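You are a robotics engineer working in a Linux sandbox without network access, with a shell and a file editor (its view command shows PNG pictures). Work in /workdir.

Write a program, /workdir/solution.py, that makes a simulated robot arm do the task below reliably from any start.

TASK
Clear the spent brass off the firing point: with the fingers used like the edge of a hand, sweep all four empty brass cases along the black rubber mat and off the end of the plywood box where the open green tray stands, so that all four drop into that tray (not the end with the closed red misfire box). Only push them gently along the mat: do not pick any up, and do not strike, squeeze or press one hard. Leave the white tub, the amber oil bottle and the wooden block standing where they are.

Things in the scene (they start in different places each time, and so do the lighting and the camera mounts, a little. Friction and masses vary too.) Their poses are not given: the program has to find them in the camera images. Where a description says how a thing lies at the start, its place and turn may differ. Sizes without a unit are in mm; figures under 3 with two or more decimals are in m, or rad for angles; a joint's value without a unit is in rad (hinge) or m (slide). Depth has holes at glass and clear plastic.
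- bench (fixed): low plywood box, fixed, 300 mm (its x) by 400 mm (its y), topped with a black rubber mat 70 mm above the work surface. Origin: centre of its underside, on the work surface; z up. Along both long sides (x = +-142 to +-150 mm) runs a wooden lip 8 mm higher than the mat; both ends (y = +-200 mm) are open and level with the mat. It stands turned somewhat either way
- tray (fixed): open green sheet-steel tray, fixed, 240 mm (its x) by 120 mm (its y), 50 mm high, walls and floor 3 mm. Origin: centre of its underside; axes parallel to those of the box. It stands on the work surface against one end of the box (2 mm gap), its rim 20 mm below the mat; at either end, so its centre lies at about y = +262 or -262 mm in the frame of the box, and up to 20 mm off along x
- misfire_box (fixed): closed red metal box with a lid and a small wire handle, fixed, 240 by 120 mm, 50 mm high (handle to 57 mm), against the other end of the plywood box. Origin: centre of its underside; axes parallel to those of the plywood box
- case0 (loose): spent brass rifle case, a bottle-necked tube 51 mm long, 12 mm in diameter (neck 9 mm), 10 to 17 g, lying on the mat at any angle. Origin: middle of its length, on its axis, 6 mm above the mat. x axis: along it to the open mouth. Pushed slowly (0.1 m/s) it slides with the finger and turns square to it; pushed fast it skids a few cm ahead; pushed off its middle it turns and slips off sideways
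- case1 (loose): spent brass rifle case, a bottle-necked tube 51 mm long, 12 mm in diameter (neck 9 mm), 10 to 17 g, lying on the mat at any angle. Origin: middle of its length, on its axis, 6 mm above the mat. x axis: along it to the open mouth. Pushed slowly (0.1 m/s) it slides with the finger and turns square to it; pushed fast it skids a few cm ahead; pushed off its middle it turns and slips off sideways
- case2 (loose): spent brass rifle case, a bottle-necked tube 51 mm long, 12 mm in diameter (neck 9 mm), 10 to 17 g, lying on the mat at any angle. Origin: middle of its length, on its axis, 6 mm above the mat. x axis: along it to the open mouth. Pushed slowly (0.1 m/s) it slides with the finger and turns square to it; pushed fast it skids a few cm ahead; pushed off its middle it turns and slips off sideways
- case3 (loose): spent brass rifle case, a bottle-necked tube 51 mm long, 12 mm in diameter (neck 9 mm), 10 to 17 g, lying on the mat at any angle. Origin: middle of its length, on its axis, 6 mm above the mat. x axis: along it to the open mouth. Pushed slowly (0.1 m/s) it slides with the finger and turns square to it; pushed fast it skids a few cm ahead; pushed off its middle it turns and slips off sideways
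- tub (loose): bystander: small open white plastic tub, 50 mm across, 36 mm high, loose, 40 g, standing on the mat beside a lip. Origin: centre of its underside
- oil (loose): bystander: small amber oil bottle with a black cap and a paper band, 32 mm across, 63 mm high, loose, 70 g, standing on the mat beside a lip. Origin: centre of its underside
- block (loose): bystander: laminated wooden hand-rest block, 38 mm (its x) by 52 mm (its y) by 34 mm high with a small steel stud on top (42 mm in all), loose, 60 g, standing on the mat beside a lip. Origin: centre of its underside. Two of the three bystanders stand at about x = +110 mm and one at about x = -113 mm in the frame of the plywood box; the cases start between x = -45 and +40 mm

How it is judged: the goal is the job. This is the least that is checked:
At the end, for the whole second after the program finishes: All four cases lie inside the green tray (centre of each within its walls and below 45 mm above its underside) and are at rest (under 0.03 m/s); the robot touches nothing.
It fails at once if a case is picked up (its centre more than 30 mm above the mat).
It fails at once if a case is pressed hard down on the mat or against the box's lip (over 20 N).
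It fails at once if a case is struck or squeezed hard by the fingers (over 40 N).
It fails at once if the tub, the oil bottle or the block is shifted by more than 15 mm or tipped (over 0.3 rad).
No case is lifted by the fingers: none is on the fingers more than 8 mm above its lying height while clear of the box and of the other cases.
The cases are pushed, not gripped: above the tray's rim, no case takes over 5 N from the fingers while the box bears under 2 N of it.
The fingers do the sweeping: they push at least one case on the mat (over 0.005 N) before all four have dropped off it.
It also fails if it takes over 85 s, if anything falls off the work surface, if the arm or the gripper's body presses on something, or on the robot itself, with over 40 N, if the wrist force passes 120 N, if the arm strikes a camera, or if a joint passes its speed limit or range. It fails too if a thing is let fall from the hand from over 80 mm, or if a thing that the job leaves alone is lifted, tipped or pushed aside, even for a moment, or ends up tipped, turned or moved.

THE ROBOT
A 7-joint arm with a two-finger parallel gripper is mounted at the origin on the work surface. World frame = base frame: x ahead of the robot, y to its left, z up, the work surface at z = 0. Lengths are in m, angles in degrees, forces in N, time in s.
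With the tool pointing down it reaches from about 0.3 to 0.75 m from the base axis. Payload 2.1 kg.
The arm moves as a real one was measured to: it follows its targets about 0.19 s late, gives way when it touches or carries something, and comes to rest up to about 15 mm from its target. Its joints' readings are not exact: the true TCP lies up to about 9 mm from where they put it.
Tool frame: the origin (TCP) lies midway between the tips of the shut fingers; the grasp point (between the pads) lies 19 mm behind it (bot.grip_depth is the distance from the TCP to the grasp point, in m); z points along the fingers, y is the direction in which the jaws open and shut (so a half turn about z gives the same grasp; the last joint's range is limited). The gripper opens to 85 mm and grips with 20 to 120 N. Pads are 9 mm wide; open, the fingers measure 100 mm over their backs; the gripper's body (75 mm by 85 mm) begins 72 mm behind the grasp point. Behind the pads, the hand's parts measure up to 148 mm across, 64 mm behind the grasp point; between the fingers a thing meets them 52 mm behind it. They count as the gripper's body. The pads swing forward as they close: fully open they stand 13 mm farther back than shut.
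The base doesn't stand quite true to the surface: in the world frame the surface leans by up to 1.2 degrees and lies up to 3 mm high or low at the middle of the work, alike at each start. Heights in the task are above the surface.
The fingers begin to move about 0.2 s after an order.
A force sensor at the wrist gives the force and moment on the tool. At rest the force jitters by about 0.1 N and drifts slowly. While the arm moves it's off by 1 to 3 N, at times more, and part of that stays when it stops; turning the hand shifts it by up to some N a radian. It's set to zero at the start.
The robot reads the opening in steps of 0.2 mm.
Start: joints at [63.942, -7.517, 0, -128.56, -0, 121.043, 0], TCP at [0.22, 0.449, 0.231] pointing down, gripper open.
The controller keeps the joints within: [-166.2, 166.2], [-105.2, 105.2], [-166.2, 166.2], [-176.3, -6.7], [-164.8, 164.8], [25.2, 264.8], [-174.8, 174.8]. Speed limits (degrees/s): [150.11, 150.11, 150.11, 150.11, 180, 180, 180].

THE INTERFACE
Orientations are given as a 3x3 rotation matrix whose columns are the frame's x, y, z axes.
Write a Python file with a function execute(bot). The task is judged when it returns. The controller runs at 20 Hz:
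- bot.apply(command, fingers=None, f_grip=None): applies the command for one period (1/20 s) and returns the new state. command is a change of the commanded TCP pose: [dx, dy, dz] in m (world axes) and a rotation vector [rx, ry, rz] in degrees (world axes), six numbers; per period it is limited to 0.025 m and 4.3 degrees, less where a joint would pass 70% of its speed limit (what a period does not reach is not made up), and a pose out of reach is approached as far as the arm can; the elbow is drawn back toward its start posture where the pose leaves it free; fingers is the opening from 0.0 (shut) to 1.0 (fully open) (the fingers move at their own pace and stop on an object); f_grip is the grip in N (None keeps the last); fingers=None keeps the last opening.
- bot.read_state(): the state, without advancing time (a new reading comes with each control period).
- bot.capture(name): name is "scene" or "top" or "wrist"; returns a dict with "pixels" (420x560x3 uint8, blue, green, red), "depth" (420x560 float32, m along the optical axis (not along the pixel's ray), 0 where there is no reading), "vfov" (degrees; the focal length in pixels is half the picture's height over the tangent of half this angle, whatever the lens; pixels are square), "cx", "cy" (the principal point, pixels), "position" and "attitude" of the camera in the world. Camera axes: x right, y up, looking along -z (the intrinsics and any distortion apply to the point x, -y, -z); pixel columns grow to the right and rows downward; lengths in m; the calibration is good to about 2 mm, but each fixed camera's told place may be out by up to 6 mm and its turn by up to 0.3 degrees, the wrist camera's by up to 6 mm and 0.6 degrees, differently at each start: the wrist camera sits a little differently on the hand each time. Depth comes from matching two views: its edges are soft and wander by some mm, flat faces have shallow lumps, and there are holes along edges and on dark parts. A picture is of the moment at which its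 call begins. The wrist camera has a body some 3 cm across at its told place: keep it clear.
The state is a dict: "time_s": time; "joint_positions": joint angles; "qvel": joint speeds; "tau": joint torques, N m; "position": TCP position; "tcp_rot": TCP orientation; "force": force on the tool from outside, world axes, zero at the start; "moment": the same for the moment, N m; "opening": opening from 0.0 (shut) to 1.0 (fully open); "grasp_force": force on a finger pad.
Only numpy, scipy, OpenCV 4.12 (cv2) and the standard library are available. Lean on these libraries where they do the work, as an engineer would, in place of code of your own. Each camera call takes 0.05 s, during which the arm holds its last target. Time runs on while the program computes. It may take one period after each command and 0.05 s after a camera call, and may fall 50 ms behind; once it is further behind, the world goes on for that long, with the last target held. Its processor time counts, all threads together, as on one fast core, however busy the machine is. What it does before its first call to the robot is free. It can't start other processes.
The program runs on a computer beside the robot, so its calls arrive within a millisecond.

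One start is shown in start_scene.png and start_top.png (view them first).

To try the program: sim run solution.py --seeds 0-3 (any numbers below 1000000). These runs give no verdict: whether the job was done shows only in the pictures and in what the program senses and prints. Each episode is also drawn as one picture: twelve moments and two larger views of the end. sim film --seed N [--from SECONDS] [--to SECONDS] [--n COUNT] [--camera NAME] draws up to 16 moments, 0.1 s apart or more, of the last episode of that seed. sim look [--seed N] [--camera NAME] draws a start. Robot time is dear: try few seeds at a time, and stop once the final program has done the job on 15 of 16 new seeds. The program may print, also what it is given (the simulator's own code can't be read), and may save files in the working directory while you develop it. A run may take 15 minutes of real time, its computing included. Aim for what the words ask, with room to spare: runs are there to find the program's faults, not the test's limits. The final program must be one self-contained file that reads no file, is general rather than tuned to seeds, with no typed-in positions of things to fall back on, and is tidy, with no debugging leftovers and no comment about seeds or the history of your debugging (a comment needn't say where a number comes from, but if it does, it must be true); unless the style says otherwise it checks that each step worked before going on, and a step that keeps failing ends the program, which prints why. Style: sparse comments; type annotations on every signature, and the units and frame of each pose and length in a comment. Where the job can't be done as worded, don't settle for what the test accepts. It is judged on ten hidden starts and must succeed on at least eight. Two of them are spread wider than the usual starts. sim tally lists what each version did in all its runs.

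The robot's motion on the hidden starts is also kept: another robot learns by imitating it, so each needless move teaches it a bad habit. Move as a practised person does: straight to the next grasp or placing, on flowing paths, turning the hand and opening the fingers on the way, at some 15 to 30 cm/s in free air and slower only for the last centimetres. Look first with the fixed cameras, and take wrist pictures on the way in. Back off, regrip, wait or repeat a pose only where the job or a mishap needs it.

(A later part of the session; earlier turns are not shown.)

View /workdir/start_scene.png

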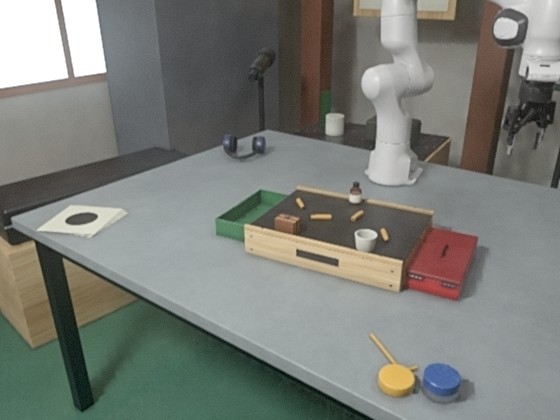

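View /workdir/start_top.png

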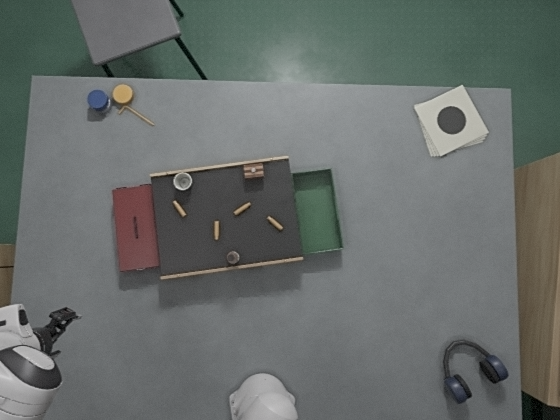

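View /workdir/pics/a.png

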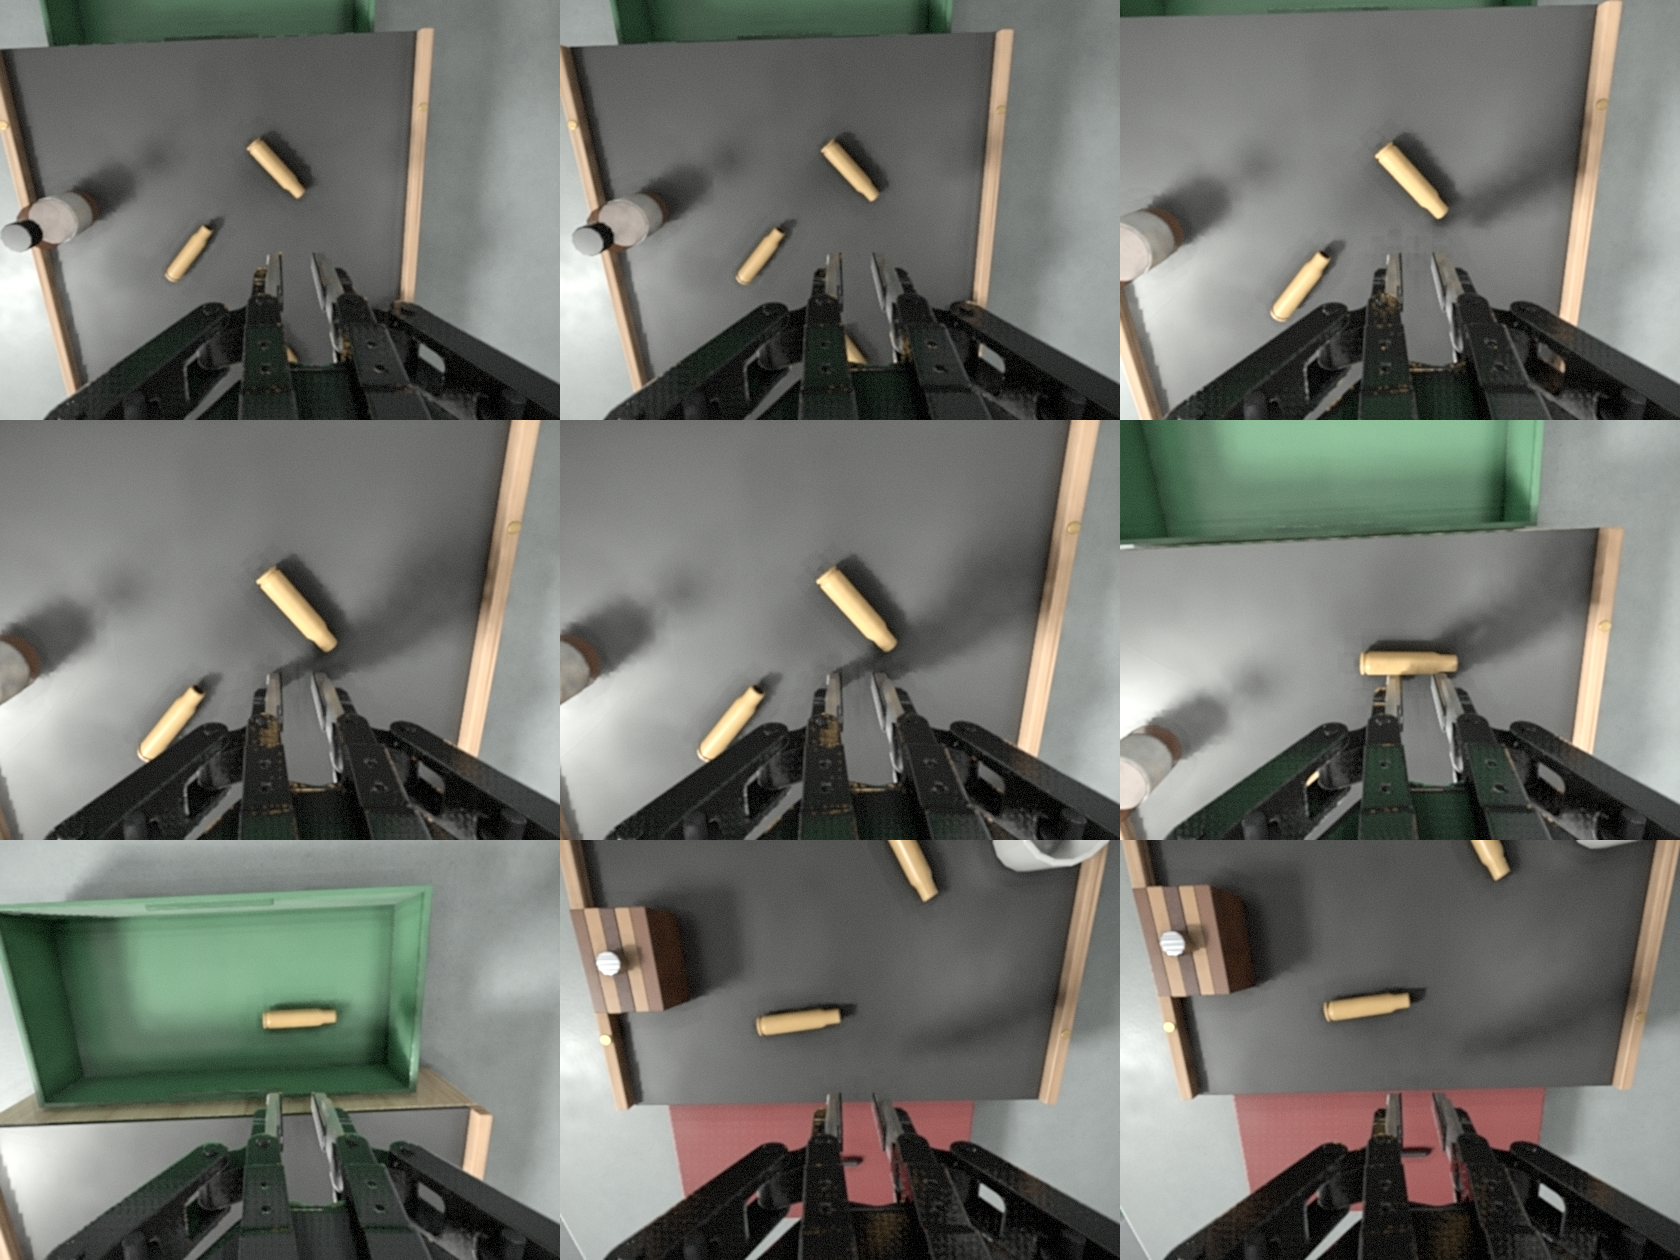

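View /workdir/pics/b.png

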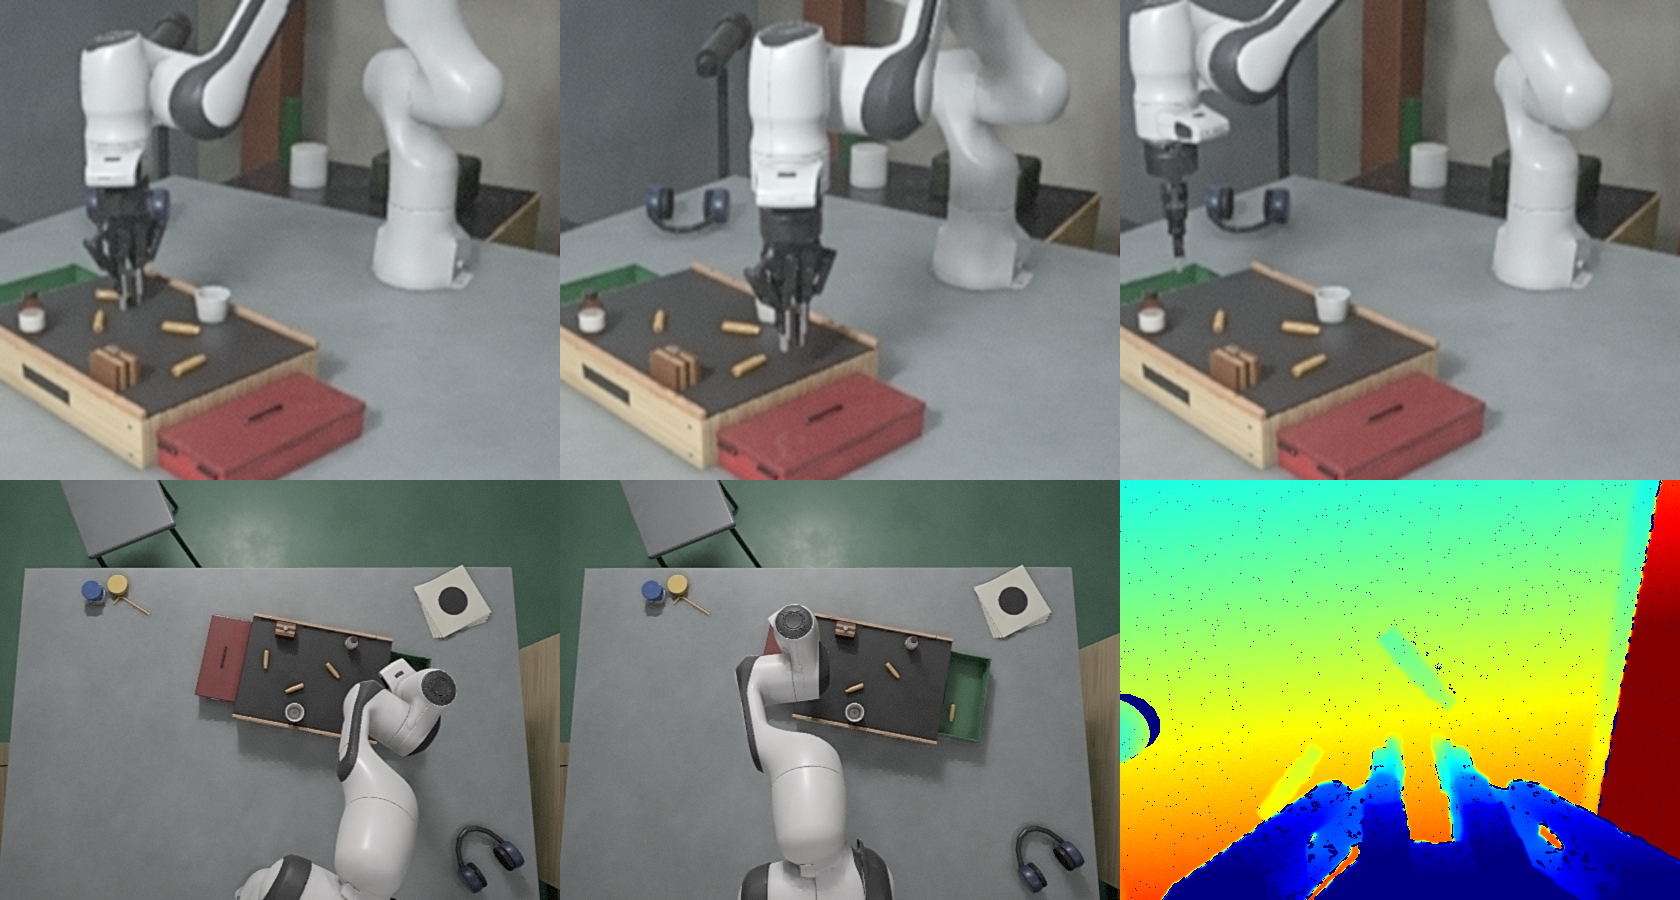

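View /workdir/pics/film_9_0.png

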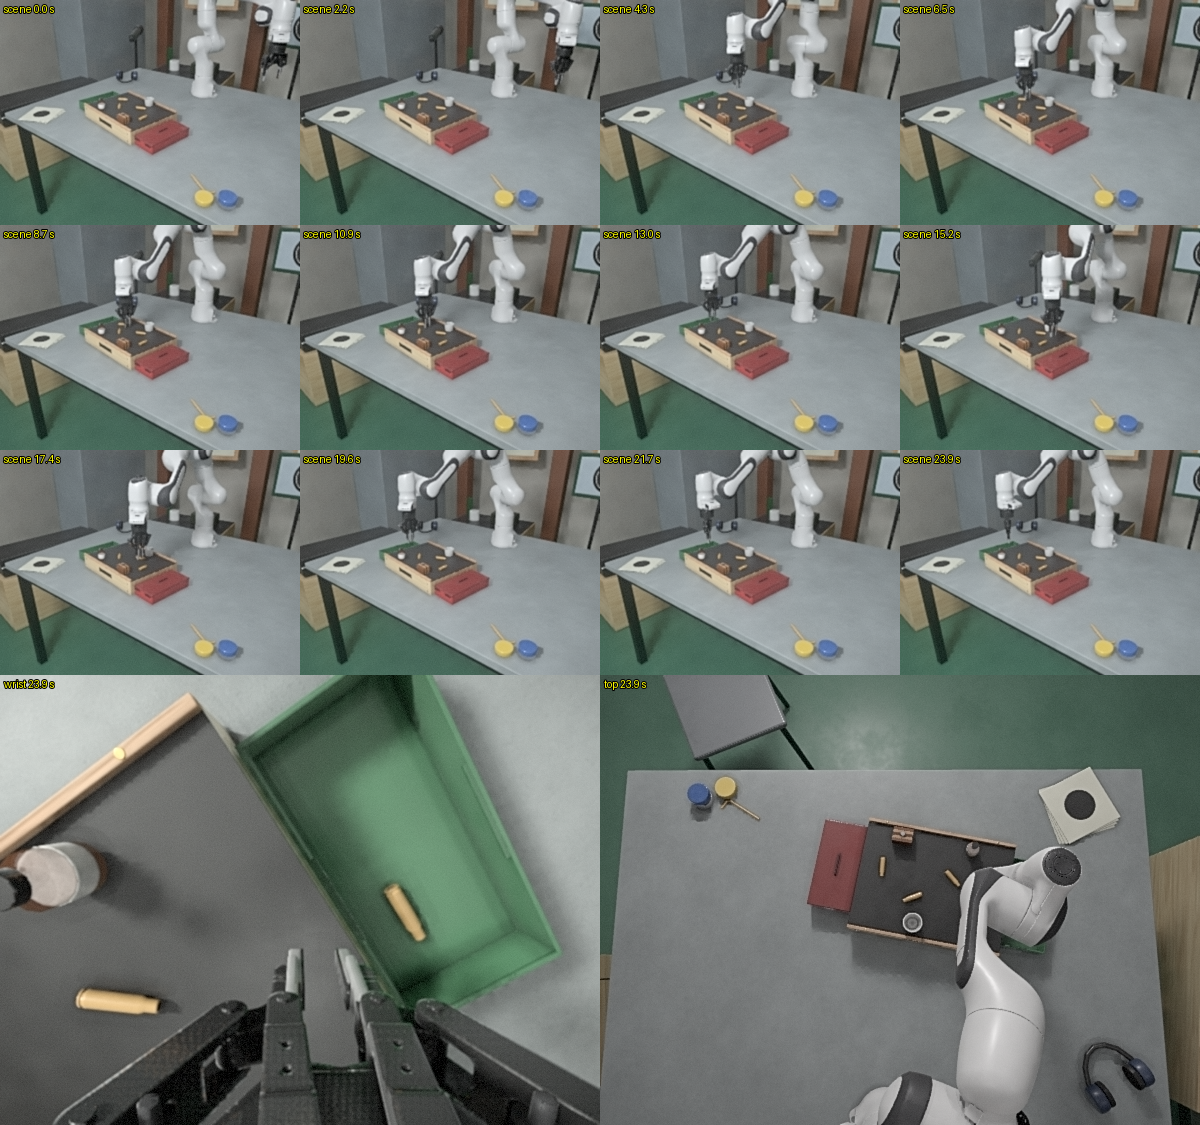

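```bash
cd /workdir; cat > idn.py <<'E'
import pickle,numpy as np,cv2,glob,time
from scipy.spatial.transform import Rotation as Ro
from per import *
np.set_printoptions(precision=2,suppress=True,linewidth=200)
DH=[(0,.333,0),(0,0,-1),(0,.316,1),(.0825,0,1),(-.0825,.384,-1),(0,0,1),(.088,0,1)]
def fk(q):
    T=np.eye(4);ax=[];og=[]
    for (a,d,al),t in zip(DH,q):
        ca,sa=np.cos(al*np.pi/2),np.sin(al*np.pi/2);c,s=np.cos(t),np.sin(t)
        T=T@np.array([[c,-s,0,a],[s*ca,c*ca,-sa,-d*sa],[s*sa,c*sa,ca,d*ca],[0,0,0,1]]);ax.append(T[:3,2]);og.append(T[:3,3])
    return T,np.array(ax),np.array(og)
if __name__=="__main__":
  d=pickle.load(open('data/e1.pkl','rb'));o,R=d['o'],d['R'];L=d['log']
  for s in L[::100]:
    T,_,_=fk(np.radians(s['joint_positions'])); print(T[:3,:3].T@(s['position']-T[:3,3])*1e3,(T[:3,:3].T@s['tcp_rot']).ravel())
  off=T[:3,:3].T@(s['position']-T[:3,3]);Rt=T[:3,:3].T@s['tcp_rot']
  Q=np.array([s['joint_positions'] for s in L]);t=np.array([s['time_s'] for s in L]);QC=[]
  qc=np.radians(Q[0])
  for s in L:
    for i in range(4):
        T,ax,og=fk(qc);p=T[:3,3]+T[:3,:3]@off
        J=np.r_[np.cross(ax,p-og).T,ax.T];e=np.r_[s['cp']-p,Ro.from_matrix(s['cR']@(T[:3,:3]@Rt).T).as_rotvec()]
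        qc=qc+np.linalg.solve(np.r_[J,[[0,0,1,0,0,0,0]]],np.r_[e,np.radians(s['joint_positions'][2])-qc[2]])
    QC.append(np.degrees(qc))
  QC=np.array(QC);V=np.gradient(Q,t,axis=0)
  for i in range(0,len(L),4): print('%.2f'%t[i],'q3 %.1f'%Q[i,2],(QC-Q-.16*V)[i],V[i].round(1))
  for n,s,sh in [x for x in d['shots'] if x[0]=='wrist'][:2]:
    P,ok=cloud(sh);T=(P[ok]-s['position'])@s['tcp_rot']*1e3
    for z in range(-5,100,5):
        k=(-T[:,2]>z)&(-T[:,2]<z+5)&(abs(T[:,0])<40)
        if k.sum()>5: print(z,k.sum(),np.percentile(T[k,1],[1,99]),np.percentile(T[k,0],[2,50,98]))
E
python3 idn.py
```

```text
[  0.    -0.   298.43] [ 1. -0. -0. -0.  1. -0. -0.  0.  1.]
[  0.     0.   298.43] [ 1. -0.  0.  0.  1.  0. -0.  0.  1.]
[  0.     0.   298.43] [ 1. -0.  0.  0.  1.  0. -0. -0.  1.]
[  0.     0.   298.43] [ 1. -0.  0.  0.  1.  0. -0.  0.  1.]
[  0.     0.   298.43] [ 1. -0.  0.  0.  1.  0. -0. -0.  1.]
1.50 q3 -0.0 [-0.05 -0.05 -0.   -0.06  0.    0.01 -0.06] [-0.  0.  0.  0. -0.  0. -0.]
1.70 q3 -0.0 [-1.08 -1.18  0.13 -1.34  0.01  0.32 -1.42] [-0.3  0.  -0.8 -0.9 -0.   0.   0. ]
1.90 q3 -0.6 [-2.1  -2.98  0.82 -2.76 -0.1   0.91 -2.41] [-4.  -2.7 -5.1 -6.7 -0.   0.  -9. ]
2.10 q3 -2.1 [-2.63 -3.41  1.53 -3.29 -0.42  1.58 -2.3 ] [ -8.3 -11.2  -9.5 -14.4  -0.8   0.3 -19.2]
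2.30 q3 -4.3 [-3.26 -3.19  2.08 -3.2  -0.09  1.63 -2.65] [-11.9 -16.4 -13.  -19.6  -5.1   2.4 -25.3]
2.50 q3 -7.3 [-3.94 -2.77  2.61 -2.77  0.26  1.6  -3.09] [-16.  -17.3 -16.3 -20.5  -8.4   3.  -31.2]
2.70 q3 -10.8 [-4.46 -2.03  3.09 -2.15  0.64  1.59 -3.47] [-20.4 -14.8 -19.3 -17.4 -11.2   3.3 -37. ]
2.90 q3 -14.9 [-4.71 -0.94  3.44 -1.38  1.    1.6  -3.7 ] [-24.   -9.2 -21.5 -11.4 -12.3   4.1 -42.3]
3.10 q3 -19.4 [-4.64  0.36  3.63 -0.5   1.26  1.56 -3.71] [-25.3  -0.9 -22.7  -3.4 -10.3   5.6 -46.6]
3.30 q3 -24.0 [-4.19  3.02  3.62  1.58  1.45  1.07 -3.58] [-24.2   3.7 -22.6   0.3  -5.2   8.9 -49.3]
3.50 q3 -28.3 [-3.49  4.3   3.32  2.94  2.1   0.53 -3.43] [-20.8  16.1 -20.8  11.    0.    8.6 -50.1]
3.70 q3 -32.1 [-2.68  4.48  2.61  3.23  3.34  0.22 -3.57] [-18.   26.4 -16.3  20.5   8.9   6.2 -49.6]
3.90 q3 -34.6 [-1.45  4.09  1.33  3.27  2.28 -0.08 -2.72] [-19.2  32.3  -8.3  25.7  21.8   2.9 -49.7]
4.10 q3 -35.4 [-0.19  3.39  0.03  3.03  1.82 -0.39 -2.18] [-21.7  32.8  -0.2  27.4  22.9  -0.  -42.5]
4.30 q3 -35.1 [ 0.93  2.53 -0.85  2.67  1.86 -1.26 -1.82] [-22.4  28.2   5.3  24.9  17.2   0.  -31.4]
4.50 q3 -33.3 [ 1.76  1.52 -1.73  2.06  1.86 -1.91 -1.7 ] [-21.   20.   10.8  19.    9.   -0.  -17.8]
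4.75 q3 -30.5 [ 1.68  0.33 -1.58  1.01  1.6  -1.53 -1.47] [-12.4   7.5   9.9   8.2   0.6  -1.4  -3.5]
4.95 q3 -28.7 [ 1.24  0.57 -1.56  1.18  1.1  -1.42 -1.45] [-8.8  0.4  9.8  1.7  0.  -0.5  0. ]
5.15 q3 -26.7 [ 1.27  0.42 -1.54  1.09  0.48 -1.42 -1.03] [-9.3 -0.   9.6  0.8  0.   0.   0. ]
5.50 q3 -23.8 [ 0.51  0.18 -0.61  0.94 -0.35 -1.29 -0.45] [-3.9 -0.   3.8  0.3 -0.  -0.  -0. ]
5.70 q3 -22.9 [ 0.99  0.98 -1.17  0.4  -0.06  0.15 -0.65] [-6.8  0.4  7.3  0.  -0.  -0.  -0. ]
5.90 q3 -21.2 [ 1.32  1.08 -1.39 -0.39  0.37  2.13 -0.94] [-8.7  5.8  8.7 -0.1 -0.   2.  -0. ]
6.10 q3 -19.5 [ 1.3   0.26 -1.38 -0.4   0.6   1.34 -1.08] [-8.2  9.2  8.6 -2.2 -0.  10.3  0. ]
6.30 q3 -17.9 [ 1.07 -0.66 -1.19 -0.37  0.18  0.66 -0.79] [-7.   6.4  7.4 -1.   0.   6.7 -0. ]
6.50 q3 -16.5 [ 0.88 -0.42 -0.96 -0.5  -0.37  0.93 -0.42] [-5.9  0.3  6.  -0.  -0.   1.1 -0. ]
6.70 q3 -15.4 [ 0.85 -0.46 -0.88 -0.51 -0.72  0.9  -0.1 ] [-5.5 -0.   5.5 -0.  -0.6  0.5  0. ]
7.00 q3 -14.1 [ 0.52 -0.35 -0.52 -0.58 -0.79  1.1   0.2 ] [-3.1  0.   3.2  0.  -0.9  0.4  0. ]
7.20 q3 -13.3 [ 0.75 -0.13 -0.76 -0.67 -0.73  1.32  0.36] [-4.6  0.   4.7 -0.  -1.3  0.6 -0. ]
7.40 q3 -12.3 [ 0.77  0.04 -0.73 -0.62 -0.76  1.39  0.56] [-4.6  0.2  4.6 -0.6 -1.3  1.3 -0. ]
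7.60 q3 -11.4 [ 0.72  0.   -0.68 -0.56 -0.82  1.33  0.74] [-4.2  1.1  4.2 -0.6 -1.1  1.9 -0. ]
7.80 q3 -10.6 [ 0.67 -0.05 -0.63 -0.57 -0.87  1.31  0.92] [-3.8  1.3  3.9 -0.4 -1.   1.9 -0. ]
8.00 q3 -9.9 [ 0.64 -0.05 -0.58 -0.58 -0.92  1.32  1.09] [-3.5  1.2  3.6 -0.4 -1.   1.8 -0. ]
8.20 q3 -9.2 [ 0.6  -0.04 -0.53 -0.58 -0.95  1.33  1.17] [-3.3  1.2  3.3 -0.4 -1.   1.8  0.3]
8.40 q3 -8.5 [ 0.56 -0.04 -0.49 -0.58 -0.96  1.33  1.17] [-3.   1.3  3.1 -0.3 -1.   1.8  0.6]
8.60 q3 -8.0 [ 0.51 -0.04 -0.45 -0.57 -0.97  1.33  1.17] [-2.7  1.3  2.8 -0.3 -1.   1.8  0.6]
8.80 q3 -7.4 [ 0.47  0.05 -0.41 -0.59 -0.97  1.39  1.18] [-2.5  0.8  2.6 -0.2 -1.   1.4  0.6]
9.00 q3 -6.9 [ 0.43  0.37 -0.36 -0.66 -0.97  1.83  1.18] [-2.2 -0.   2.2 -0.  -0.9  0.   0.6]
9.20 q3 -6.5 [ 0.41  0.37 -0.34 -0.66 -0.99  1.83  1.19] [-2.1 -0.1  2.1 -0.  -1.   0.   0.7]
9.40 q3 -6.1 [ 0.38  0.37 -0.32 -0.66 -1.01  1.83  1.2 ] [-1.9 -0.1  2.  -0.  -0.9  0.   0.6]
9.70 q3 -5.6 [ 0.23  0.09 -0.17 -0.61 -1.13  1.5   1.29] [-1.  -0.1  1.1  0.  -0.6  0.   0.4]
9.90 q3 -5.4 [ 0.29 -0.46 -0.24 -0.49 -1.11  0.82  1.26] [-1.4 -0.1  1.5  0.  -1.  -0.   0.7]
10.10 q3 -5.1 [ 0.28 -0.5  -0.24 -0.49 -1.11  0.78  1.26] [-1.5 -0.   1.5 -0.  -0.8 -0.   0.6]
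10.30 q3 -4.8 [ 0.27 -0.51 -0.23 -0.49 -1.13  0.78  1.27] [-1.4 -0.   1.4 -0.  -0.6 -0.   0.4]
10.55 q3 -4.4 [ 0.18 -0.5  -0.18 -0.47 -1.15  0.78  1.25] [-1.1 -0.   1.1 -0.  -0.5  0.   0.3]
10.75 q3 -4.2 [-0.55 -0.32 -0.23 -0.18 -1.29  0.67  0.48] [-1.8 -0.   1.5  0.   0.   0.   0. ]
10.95 q3 -4.1 [-0.87  0.05  0.    0.38 -1.06  0.44 -1.05] [-6.2 -0.  -0.   0.2 -1.4  0.  -0. ]
11.15 q3 -4.1 [-0.2   0.52  0.    0.96 -0.91  0.17 -0.89] [-10.   -0.   -0.    0.9  -0.4  -0.   -7.4]
11.35 q3 -4.1 [ 0.04  0.88  0.    1.19 -0.94 -0.07 -0.54] [-7.9  0.3 -0.   1.8  0.  -0.  -7.4]
11.60 q3 -4.1 [ 0.15  0.66 -0.    1.   -0.94 -0.15 -0.41] [-2.6  1.1  0.   1.5 -0.   0.  -2.6]
11.80 q3 -4.1 [-0.9   0.9  -0.    1.48 -0.91 -0.4  -1.3 ] [-1.7  1.1  0.   1.4  0.   0.  -2.3]
12.00 q3 -4.1 [-0.92  1.17 -0.    1.88 -0.86 -0.91 -1.34] [-8.4  2.6  0.   4.3 -0.   0.  -8.5]
12.20 q3 -4.1 [-0.49  1.18  0.15  2.07 -0.76 -1.54 -0.93] [-11.3   4.6  -0.9   6.9  -0.   -0.  -11.8]
12.40 q3 -4.3 [-0.04  0.96  0.11  1.84 -0.59 -1.52 -0.64] [ -9.7   5.3  -0.7   8.   -0.   -2.2 -10.1]
12.60 q3 -4.4 [ 0.37  0.54 -0.    1.23 -0.55 -1.28 -0.37] [-5.1  3.7  0.   5.5 -0.  -1.8 -4.9]
12.80 q3 -4.4 [-0.01  0.5  -0.02  1.25 -0.55 -1.29 -0.73] [-0.1  1.1  0.1  1.4  0.  -0.5 -0.1]
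13.00 q3 -4.3 [-0.07  0.58 -0.04  1.34 -0.58 -1.29 -0.73] [-0.   0.   0.3  0.1  0.  -0.1  0. ]
13.30 q3 -4.2 [ 0.33 -0.44 -0.1   0.96 -0.73 -1.87 -0.16] [ 0.  -0.   0.6  0.6 -0.  -1.  -0. ]
13.50 q3 -3.8 [ 1.19 -2.38 -0.69 -0.43 -1.15 -2.1   1.38] [-0.  -3.4  4.3  3.1 -0.2 -7.7  0. ]
13.70 q3 -2.9 [ 0.52 -0.72 -0.54 -0.45 -1.33 -0.71  1.43] [  1.7 -10.2   3.4   0.1  -1.1  -9.4   3.4]
13.90 q3 -2.4 [ 1.85 -1.12 -0.45 -1.55 -1.37 -0.14  2.61] [ 2.3 -3.2  2.8 -0.  -1.  -2.9  6. ]
14.10 q3 -1.4 [ 2.89 -2.23 -1.11 -2.21 -1.24  0.07  2.95] [11.3 -1.   6.9 -4.  -2.2  0.  19.1]
14.30 q3 0.3 [ 2.66 -1.98 -1.63 -1.82 -1.09  0.31  2.45] [20.4 -2.7 10.2 -4.9 -3.2 -0.  31.2]
14.50 q3 2.5 [ 2.22 -1.11 -1.73 -0.84 -1.07 -0.02  2.04] [24.4 -0.6 10.8 -0.8 -3.6 -0.  36.3]
14.70 q3 4.5 [ 1.61  0.78 -1.48  1.76 -1.16 -0.97  1.73] [25.2 -0.   9.2  0.3 -3.6  0.  36. ]
14.90 q3 6.1 [ 0.75  2.2  -0.97  3.3  -1.31 -2.11  1.38] [23.4  5.1  6.   9.3 -3.3 -1.  30.9]
15.10 q3 6.9 [-0.15  1.7  -0.34  2.72 -1.46 -1.9   1.08] [18.4 10.7  2.1 15.7 -2.2 -4.9 21.4]
15.35 q3 7.0 [-0.69  0.46 -0.    1.3  -1.59 -1.55  0.9 ] [ 5.9  6.8  0.   8.9 -0.3 -2.6  6.1]
15.55 q3 6.9 [ 0.01  0.53  0.23  1.42 -1.58 -1.55  1.5 ] [ 0.   1.5 -1.5  2.1  0.  -0.8 -0. ]
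15.75 q3 6.6 [ 0.16  0.67  0.26  1.5  -1.42 -1.52  1.4 ] [ 0.8  0.  -1.6  0.4 -0.  -0.3 -0. ]
16.10 q3 6.1 [-0.08  0.58  0.19  1.41 -1.16 -1.49  1.1 ] [ 1.1 -0.  -1.2 -0.   0.  -0.   0. ]
16.30 q3 5.7 [-0.44  0.27  0.4   0.95 -0.94 -1.32  0.39] [ 0.6 -0.  -2.5  0.   0.   0.  -0. ]
16.50 q3 5.1 [-0.8  -0.24  0.63  0.21 -0.6  -1.04 -0.78] [ 0.  -0.  -4.   0.   0.  -0.  -0.1]
16.70 q3 4.2 [-1.28 -0.88  0.88 -0.71 -0.11 -0.7  -1.23] [-0.2 -0.  -5.5  0.  -0.  -0.  -4.8]
16.90 q3 3.2 [-1.13 -1.56  0.65 -1.53  0.36 -0.33 -1.45] [-3.8  0.  -4.1 -0.8  0.   0.  -7.8]
17.10 q3 2.4 [-0.99 -2.07  0.61 -1.96  0.71  0.02 -1.52] [-6.2 -0.8 -3.8 -2.3 -0.  -0.  -9.9]
17.30 q3 1.6 [-0.99 -1.98  0.63 -1.99  0.83  0.33 -1.58] [ -7.2  -2.8  -3.9  -3.7   1.   -0.  -11.5]
17.50 q3 0.8 [-1.01 -1.79  0.64 -1.9   0.78  0.56 -1.57] [ -8.1  -3.1  -4.   -3.7   1.6  -0.  -12.7]
17.70 q3 0.0 [-0.98 -1.69  0.64 -1.8   0.78  0.71 -1.57] [ -8.9  -2.3  -4.   -2.8   1.5  -0.  -13.5]
17.90 q3 -0.7 [-0.94 -1.6   0.62 -1.69  0.8   0.75 -1.56] [ -9.5  -1.3  -3.8  -1.5   1.5   0.  -14. ]
18.10 q3 -1.5 [-0.87 -1.51  0.57 -1.55  0.82  0.69 -1.56] [ -9.9  -0.3  -3.6  -0.2   1.4  -0.  -14.1]
18.30 q3 -2.2 [-0.79 -1.25  0.52 -1.09  0.84  0.52 -1.55] [-10.1   0.   -3.2   0.    1.3   0.  -13.9]
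18.50 q3 -2.8 [-0.69 -0.79  0.44 -0.33  0.87  0.26 -1.55] [-10.1  -0.   -2.8   0.    1.2   0.  -13.4]
18.70 q3 -3.3 [-0.59 -0.18  0.36  0.56  0.91 -0.08 -1.54] [ -9.8   0.   -2.2   0.4   1.    0.  -12.6]
18.90 q3 -3.7 [-0.48  0.51  0.26  1.17  0.95 -0.47 -1.53] [ -9.4  -0.   -1.6   2.    0.9  -0.  -11.5]
19.10 q3 -3.9 [-0.37  1.13  0.16  1.77  0.98 -0.89 -1.5 ] [ -8.7   0.6  -1.    2.7   0.7  -0.  -10.1]
19.30 q3 -4.1 [-0.27  1.09  0.08  1.9   1.01 -1.29 -1.48] [-7.7  2.9 -0.5  4.4  0.5  0.  -8.4]
19.50 q3 -4.1 [-0.17  0.9   0.    1.86  1.03 -1.58 -1.45] [-6.5  3.5 -0.   4.7  0.2 -0.3 -6.6]
19.70 q3 -4.1 [-0.11  0.8  -0.    1.7   1.07 -1.46 -1.42] [-4.7  2.8  0.   4.3  0.  -1.3 -4.7]
19.90 q3 -4.1 [-0.03  0.71  0.    1.52  1.08 -1.37 -1.37] [-2.7  1.8 -0.   2.8 -0.  -1.  -2.6]
20.10 q3 -4.1 [-0.06  0.64  0.    1.44  1.08 -1.34 -1.42] [-0.6  0.7 -0.   1.1  0.  -0.4 -0.5]
20.30 q3 -4.1 [-0.13  0.66 -0.04  1.48  1.08 -1.35 -1.48] [-0.1  0.1  0.3  0.2  0.  -0.1 -0. ]
20.50 q3 -4.0 [-0.03  0.67 -0.17  1.49  1.   -1.35 -1.62] [-0.9 -0.   1.   0.   0.  -0.  -0. ]
20.70 q3 -3.6 [ 0.19  0.66 -0.43  1.47  0.84 -1.34 -3.27] [ -2.3  -0.    2.7   0.1  -0.   -0.1 -11.3]
20.90 q3 -2.8 [ 0.6   0.65 -0.87  1.44  0.41 -1.3  -3.79] [ -5.    0.    5.5   0.1  -0.   -0.2 -32.2]
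21.10 q3 -1.5 [ 0.92  0.63 -1.17  1.41 -0.21 -1.24 -3.72] [ -6.8   0.    7.3   0.1  -0.4  -0.3 -48.1]
21.30 q3 0.0 [ 1.05  0.61 -1.29  1.39 -0.01 -1.17 -3.61] [ -7.4   0.    8.1   0.1  -3.8  -0.3 -54.9]
21.50 q3 1.6 [ 0.96  0.59 -1.18  1.37 -0.02 -1.13 -3.09] [ -6.7   0.1   7.4   0.1  -3.8  -0.3 -54.7]
21.70 q3 2.9 [ 0.7   0.58 -0.88  1.35 -0.18 -1.1  -2.16] [ -5.1   0.2   5.5   0.1  -2.9  -0.3 -46.7]
21.90 q3 3.8 [ 0.41  0.58 -0.54  1.34 -0.36 -1.09 -0.89] [ -3.1   0.1   3.4   0.1  -1.7  -0.2 -30.3]
22.10 q3 4.2 [ 0.05  0.58 -0.14  1.34 -0.58 -1.09 -0.54] [-0.8  0.   0.9  0.  -0.4 -0.1 -8.9]
22.30 q3 4.3 [-0.09  0.59 -0.02  1.34 -0.63 -1.1  -0.87] [ 0.   0.   0.1  0.  -0.1 -0.  -1.6]
-5 31 [-31.81  14.4 ] [ 0.68  2.32 24.46]
0 49 [-48.42  32.78] [-1.17  1.18 34.33]
5 89 [-20.74  23.44] [-2.23 -1.18 30.14]
10 109 [-30.95  18.52] [-3.28 -1.02 25.79]
15 104 [-46.96  32.85] [-4.77 -0.92 25.47]
20 142 [-52.73  33.25] [-6.14 -1.76 23.41]
25 193 [-52.59  43.55] [-6.64 -2.42 18.76]
30 275 [-58.23  35.15] [-6.94 -4.19 15.17]
35 366 [-53.39  41.36] [-6.91 -4.14 14.81]
40 476 [-52.19  45.64] [-6.92 -3.75 13.22]
45 367 [-66.99  45.68] [-7.03 -4.73 22.43]
50 282 [-60.84  62.46] [-7.25 -5.23 27.99]
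55 247 [-73.36  61.51] [-8.97 -3.44 25.48]
60 492 [-57.91  55.77] [-10.95  -6.9   27.51]
65 1181 [-53.45  55.83] [-10.94  -8.81  17.73]
70 2102 [-48.81  43.19] [-10.94  -8.47  13.79]
75 3544 [-48.61  42.18] [-9.98 -0.   11.73]
80 2022 [-56.89  53.67] [-12.62  -8.14  12.99]
85 2529 [-55.15  48.95] [-14.61  -9.2   12.63]
90 4128 [-57.31  50.64] [-14.75  -8.79  10.85]
95 4887 [-58.37  53.19] [-14.87  -8.63   8.13]
-5 664 [-14.05 159.05] [-14.11  -6.39   2.71]
0 46 [-52.83  31.56] [-1.57  1.75 35.41]
5 81 [-34.24  22.84] [-2.42 -1.37 15.95]
10 108 [-45.71  21.02] [-3.48 -1.03 28.19]
15 121 [-35.89  21.73] [-4.97 -0.7  28.32]
20 145 [-38.71  26.24] [-6.58 -1.69 31.44]
25 222 [-44.79  22.08] [-6.78 -2.93 26.71]
30 318 [-43.22  34.13] [-6.71 -4.28 15.97]
35 378 [-56.56  35.18] [-6.88 -3.82 14.94]
40 460 [-62.75  49.22] [-6.85 -2.99 31.77]
45 382 [-62.95  45.66] [-7.02 -4.49 30.38]
50 260 [-62.16  57.19] [-7.18 -5.25 31.28]
55 244 [-88.5   55.32] [-9.14 -4.04 27.23]
60 485 [-83.55  46.05] [-10.66  -6.41  25.41]
65 1221 [-53.66  48.33] [-10.79  -8.35  19.45]
70 2049 [-50.33  43.2 ] [-11.1   -8.59  14.19]
75 3446 [-49.24  42.88] [-10.11  -0.27  11.62]
80 2022 [-58.47  50.8 ] [-12.64  -7.48  13.94]
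85 2488 [-57.61  52.61] [-14.56  -9.26  12.65]
90 3781 [-57.65  51.24] [-14.7   -8.84  10.76]
95 4921 [-58.6   53.59] [-14.9   -8.55   8.04]
```

```bash
cd /workdir; cat > plant.py <<'E'
import pickle,numpy as np
from scipy.spatial.transform import Rotation as Ro
from scipy.optimize import least_squares
from idn import fk
np.set_printoptions(precision=3,suppress=True,linewidth=200)
Q0=np.radians([63.942,-7.517,0,-128.56,0,121.043,0])
def pose(q):
    T,ax,og=fk(q);p=T[:3,3]+T[:3,2]*.29843
    return p,T[:3,:3],np.r_[np.cross(ax,p-og).T,ax.T]
def ik(qc,cp,cR,k):
    for i in range(3):
        p,R,J=pose(qc);Ji=np.linalg.pinv(J)
        qc=qc+Ji@np.r_[cp-p,Ro.from_matrix(cR@R.T).as_rotvec()]+(np.eye(7)-Ji@J)@(Q0-qc)*k*(i==0)
    return qc
H=.005
def adv(q,v,qc,m,tau,b):
    u=m*v+H*(qc-q); v=np.sign(u)*np.maximum(abs(u)-H*b,0)/(m+H*tau); return q+H*v,v
if __name__=="__main__":
  L=pickle.load(open('data/e1.pkl','rb'))['log'];t=np.array([s['time_s'] for s in L]);Q=np.radians([s['joint_positions'] for s in L])
  for k in (.03,.04,.05,.06):
    qc=Q[0].copy();QC=[]
    for s in L: qc=ik(qc,s['cp'],s['cR'],k);QC.append(qc)
    QC=np.array(QC)
    for dl in (0,.02,.04):
      ts=np.arange(t[0]-.05,t[-1]+H,H);U=QC[np.clip(np.searchsorted(t-.05+dl,ts+1e-6)-1,0,None)];idx=np.clip(np.round((t-ts[0])/H).astype(int)-1,0,len(ts)-1)
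      def sim(X):
        m,tau,b=abs(X[:,0]),abs(X[:,1]),abs(X[:,2]);q=np.tile(Q[0],(len(X),1));v=q*0;o=[]
        for u in U: q,v=adv(q,v,u,m,tau,b);o.append(q)
        return np.array(o)[idx]-Q[:,None]
      X=np.array([[.004]*7,[.14]*7,[.015]*7]);dx=np.array([2e-4,2e-3,3e-4])
      for it in range(7):
        r=sim(np.array([X]+[X+np.eye(3)[i][:,None]*dx[i] for i in range(3)]))
        for j in range(7): X[:,j]=np.maximum(X[:,j]-np.linalg.lstsq((r[:,1:,j]-r[:,:1,j])/dx,r[:,0,j],rcond=None)[0],1e-4)
      print(k,dl,'rms',np.degrees(r[:,0].std(0)),'m',X[0]*1e3,'tau',X[1],'b',np.degrees(X[2]))
E
python3 plant.py
```

```text
0.03 0 rms [ 6.71   0.526 11.792  0.37   3.539  0.258  2.906] m [ 0.1    4.417 33.232 20.319  0.1   27.652  5.072] tau [1.533 0.279 0.    0.269 0.974 0.074 0.157] b [ 0.006  1.421 39.856  1.237  0.006  1.77   4.416]
0.03 0.02 rms [ 6.817  0.526 11.785  0.369  3.54   0.273  2.954] m [ 0.1    0.1    0.1   16.673  0.1   19.543  0.1  ] tau [1.483 0.259 0.346 0.249 0.913 0.096 0.138] b [ 0.006  1.422 32.883  1.256  0.006  1.611  4.363]
0.03 0.04 rms [ 7.016  0.531 12.004  0.369  3.554  0.301  2.96 ] m [ 0.1    0.1   11.075 12.962  0.1   11.106  0.1  ] tau [1.463 0.24  0.089 0.229 0.875 0.097 0.129] b [0.006 1.42  3.735 1.266 0.006 1.482 4.219]
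0.04 0 rms [ 6.909  0.53  12.118  0.366  3.52   0.267  2.967] m [ 0.1    7.554  0.1   20.729  0.1   28.119  0.1  ] tau [1.608 0.276 0.    0.269 0.768 0.077 0.172] b [ 0.006  1.346 61.93   1.238  0.006  1.779  3.861]
0.04 0.02 rms [ 6.909  0.53  12.12   0.365  3.536  0.277  2.973] m [ 0.1    2.646  0.1   16.961  0.1   20.276  0.1  ] tau [1.587 0.256 0.    0.248 0.757 0.095 0.149] b [ 0.006  1.346 42.93   1.256  0.006  1.637  3.953]
0.04 0.04 rms [ 6.999  0.531 12.269  0.365  3.554  0.305  2.972] m [ 0.1    0.1    0.1   13.184  0.1   11.258  0.1  ] tau [1.582 0.236 0.179 0.228 0.728 0.092 0.129] b [ 0.006  1.347 36.454  1.265  0.006  1.519  4.029]
0.05 0 rms [ 6.934  0.539 13.69   0.364  3.454  0.273  2.999] m [ 0.1   10.025  0.1   20.919  0.1   27.997  4.984] tau [1.673 0.272 0.    0.268 0.581 0.08  0.168] b [ 0.006  1.303 37.213  1.238  0.006  1.776  3.863]
0.05 0.02 rms [ 6.954  0.54  13.951  0.363  3.469  0.282  2.999] m [ 0.1    4.94   0.1   17.11   0.1   20.191  2.696] tau [1.729 0.253 0.    0.248 0.565 0.097 0.148] b [ 0.006  1.303 40.285  1.256  0.006  1.639  3.879]
0.05 0.04 rms [ 7.038  0.54  14.007  0.363  3.486  0.305  2.997] m [ 0.1    0.1    0.1   13.471  0.1   11.559  0.1  ] tau [1.722 0.233 0.    0.228 0.549 0.092 0.13 ] b [ 0.006  1.302 39.357  1.266  0.006  1.53   3.85 ]
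0.06 0 rms [ 7.026  0.55  12.958  0.362  3.656  0.277  3.017] m [ 0.1   11.949  0.1   20.961  0.1   28.063  7.549] tau [ 1.789  0.269 12.591  0.268  0.483  0.082  0.169] b [0.006 1.284 0.006 1.237 1.053 1.772 3.77 ]
0.06 0.02 rms [ 7.08   0.55  12.722  0.362  3.691  0.284  3.024] m [ 0.1    6.851  0.1   17.181  0.1   20.588  4.03 ] tau [ 1.778  0.25  10.499  0.248  0.551  0.098  0.15 ] b [0.006 1.283 0.006 1.256 0.436 1.64  3.757]
0.06 0.04 rms [ 7.136  0.551 12.404  0.362  3.714  0.306  3.03 ] m [ 0.1    1.864  0.1   13.515  0.1   11.771  0.515] tau [1.765 0.23  8.227 0.228 0.57  0.094 0.13 ] b [0.006 1.283 0.006 1.266 0.145 1.529 3.743]
```

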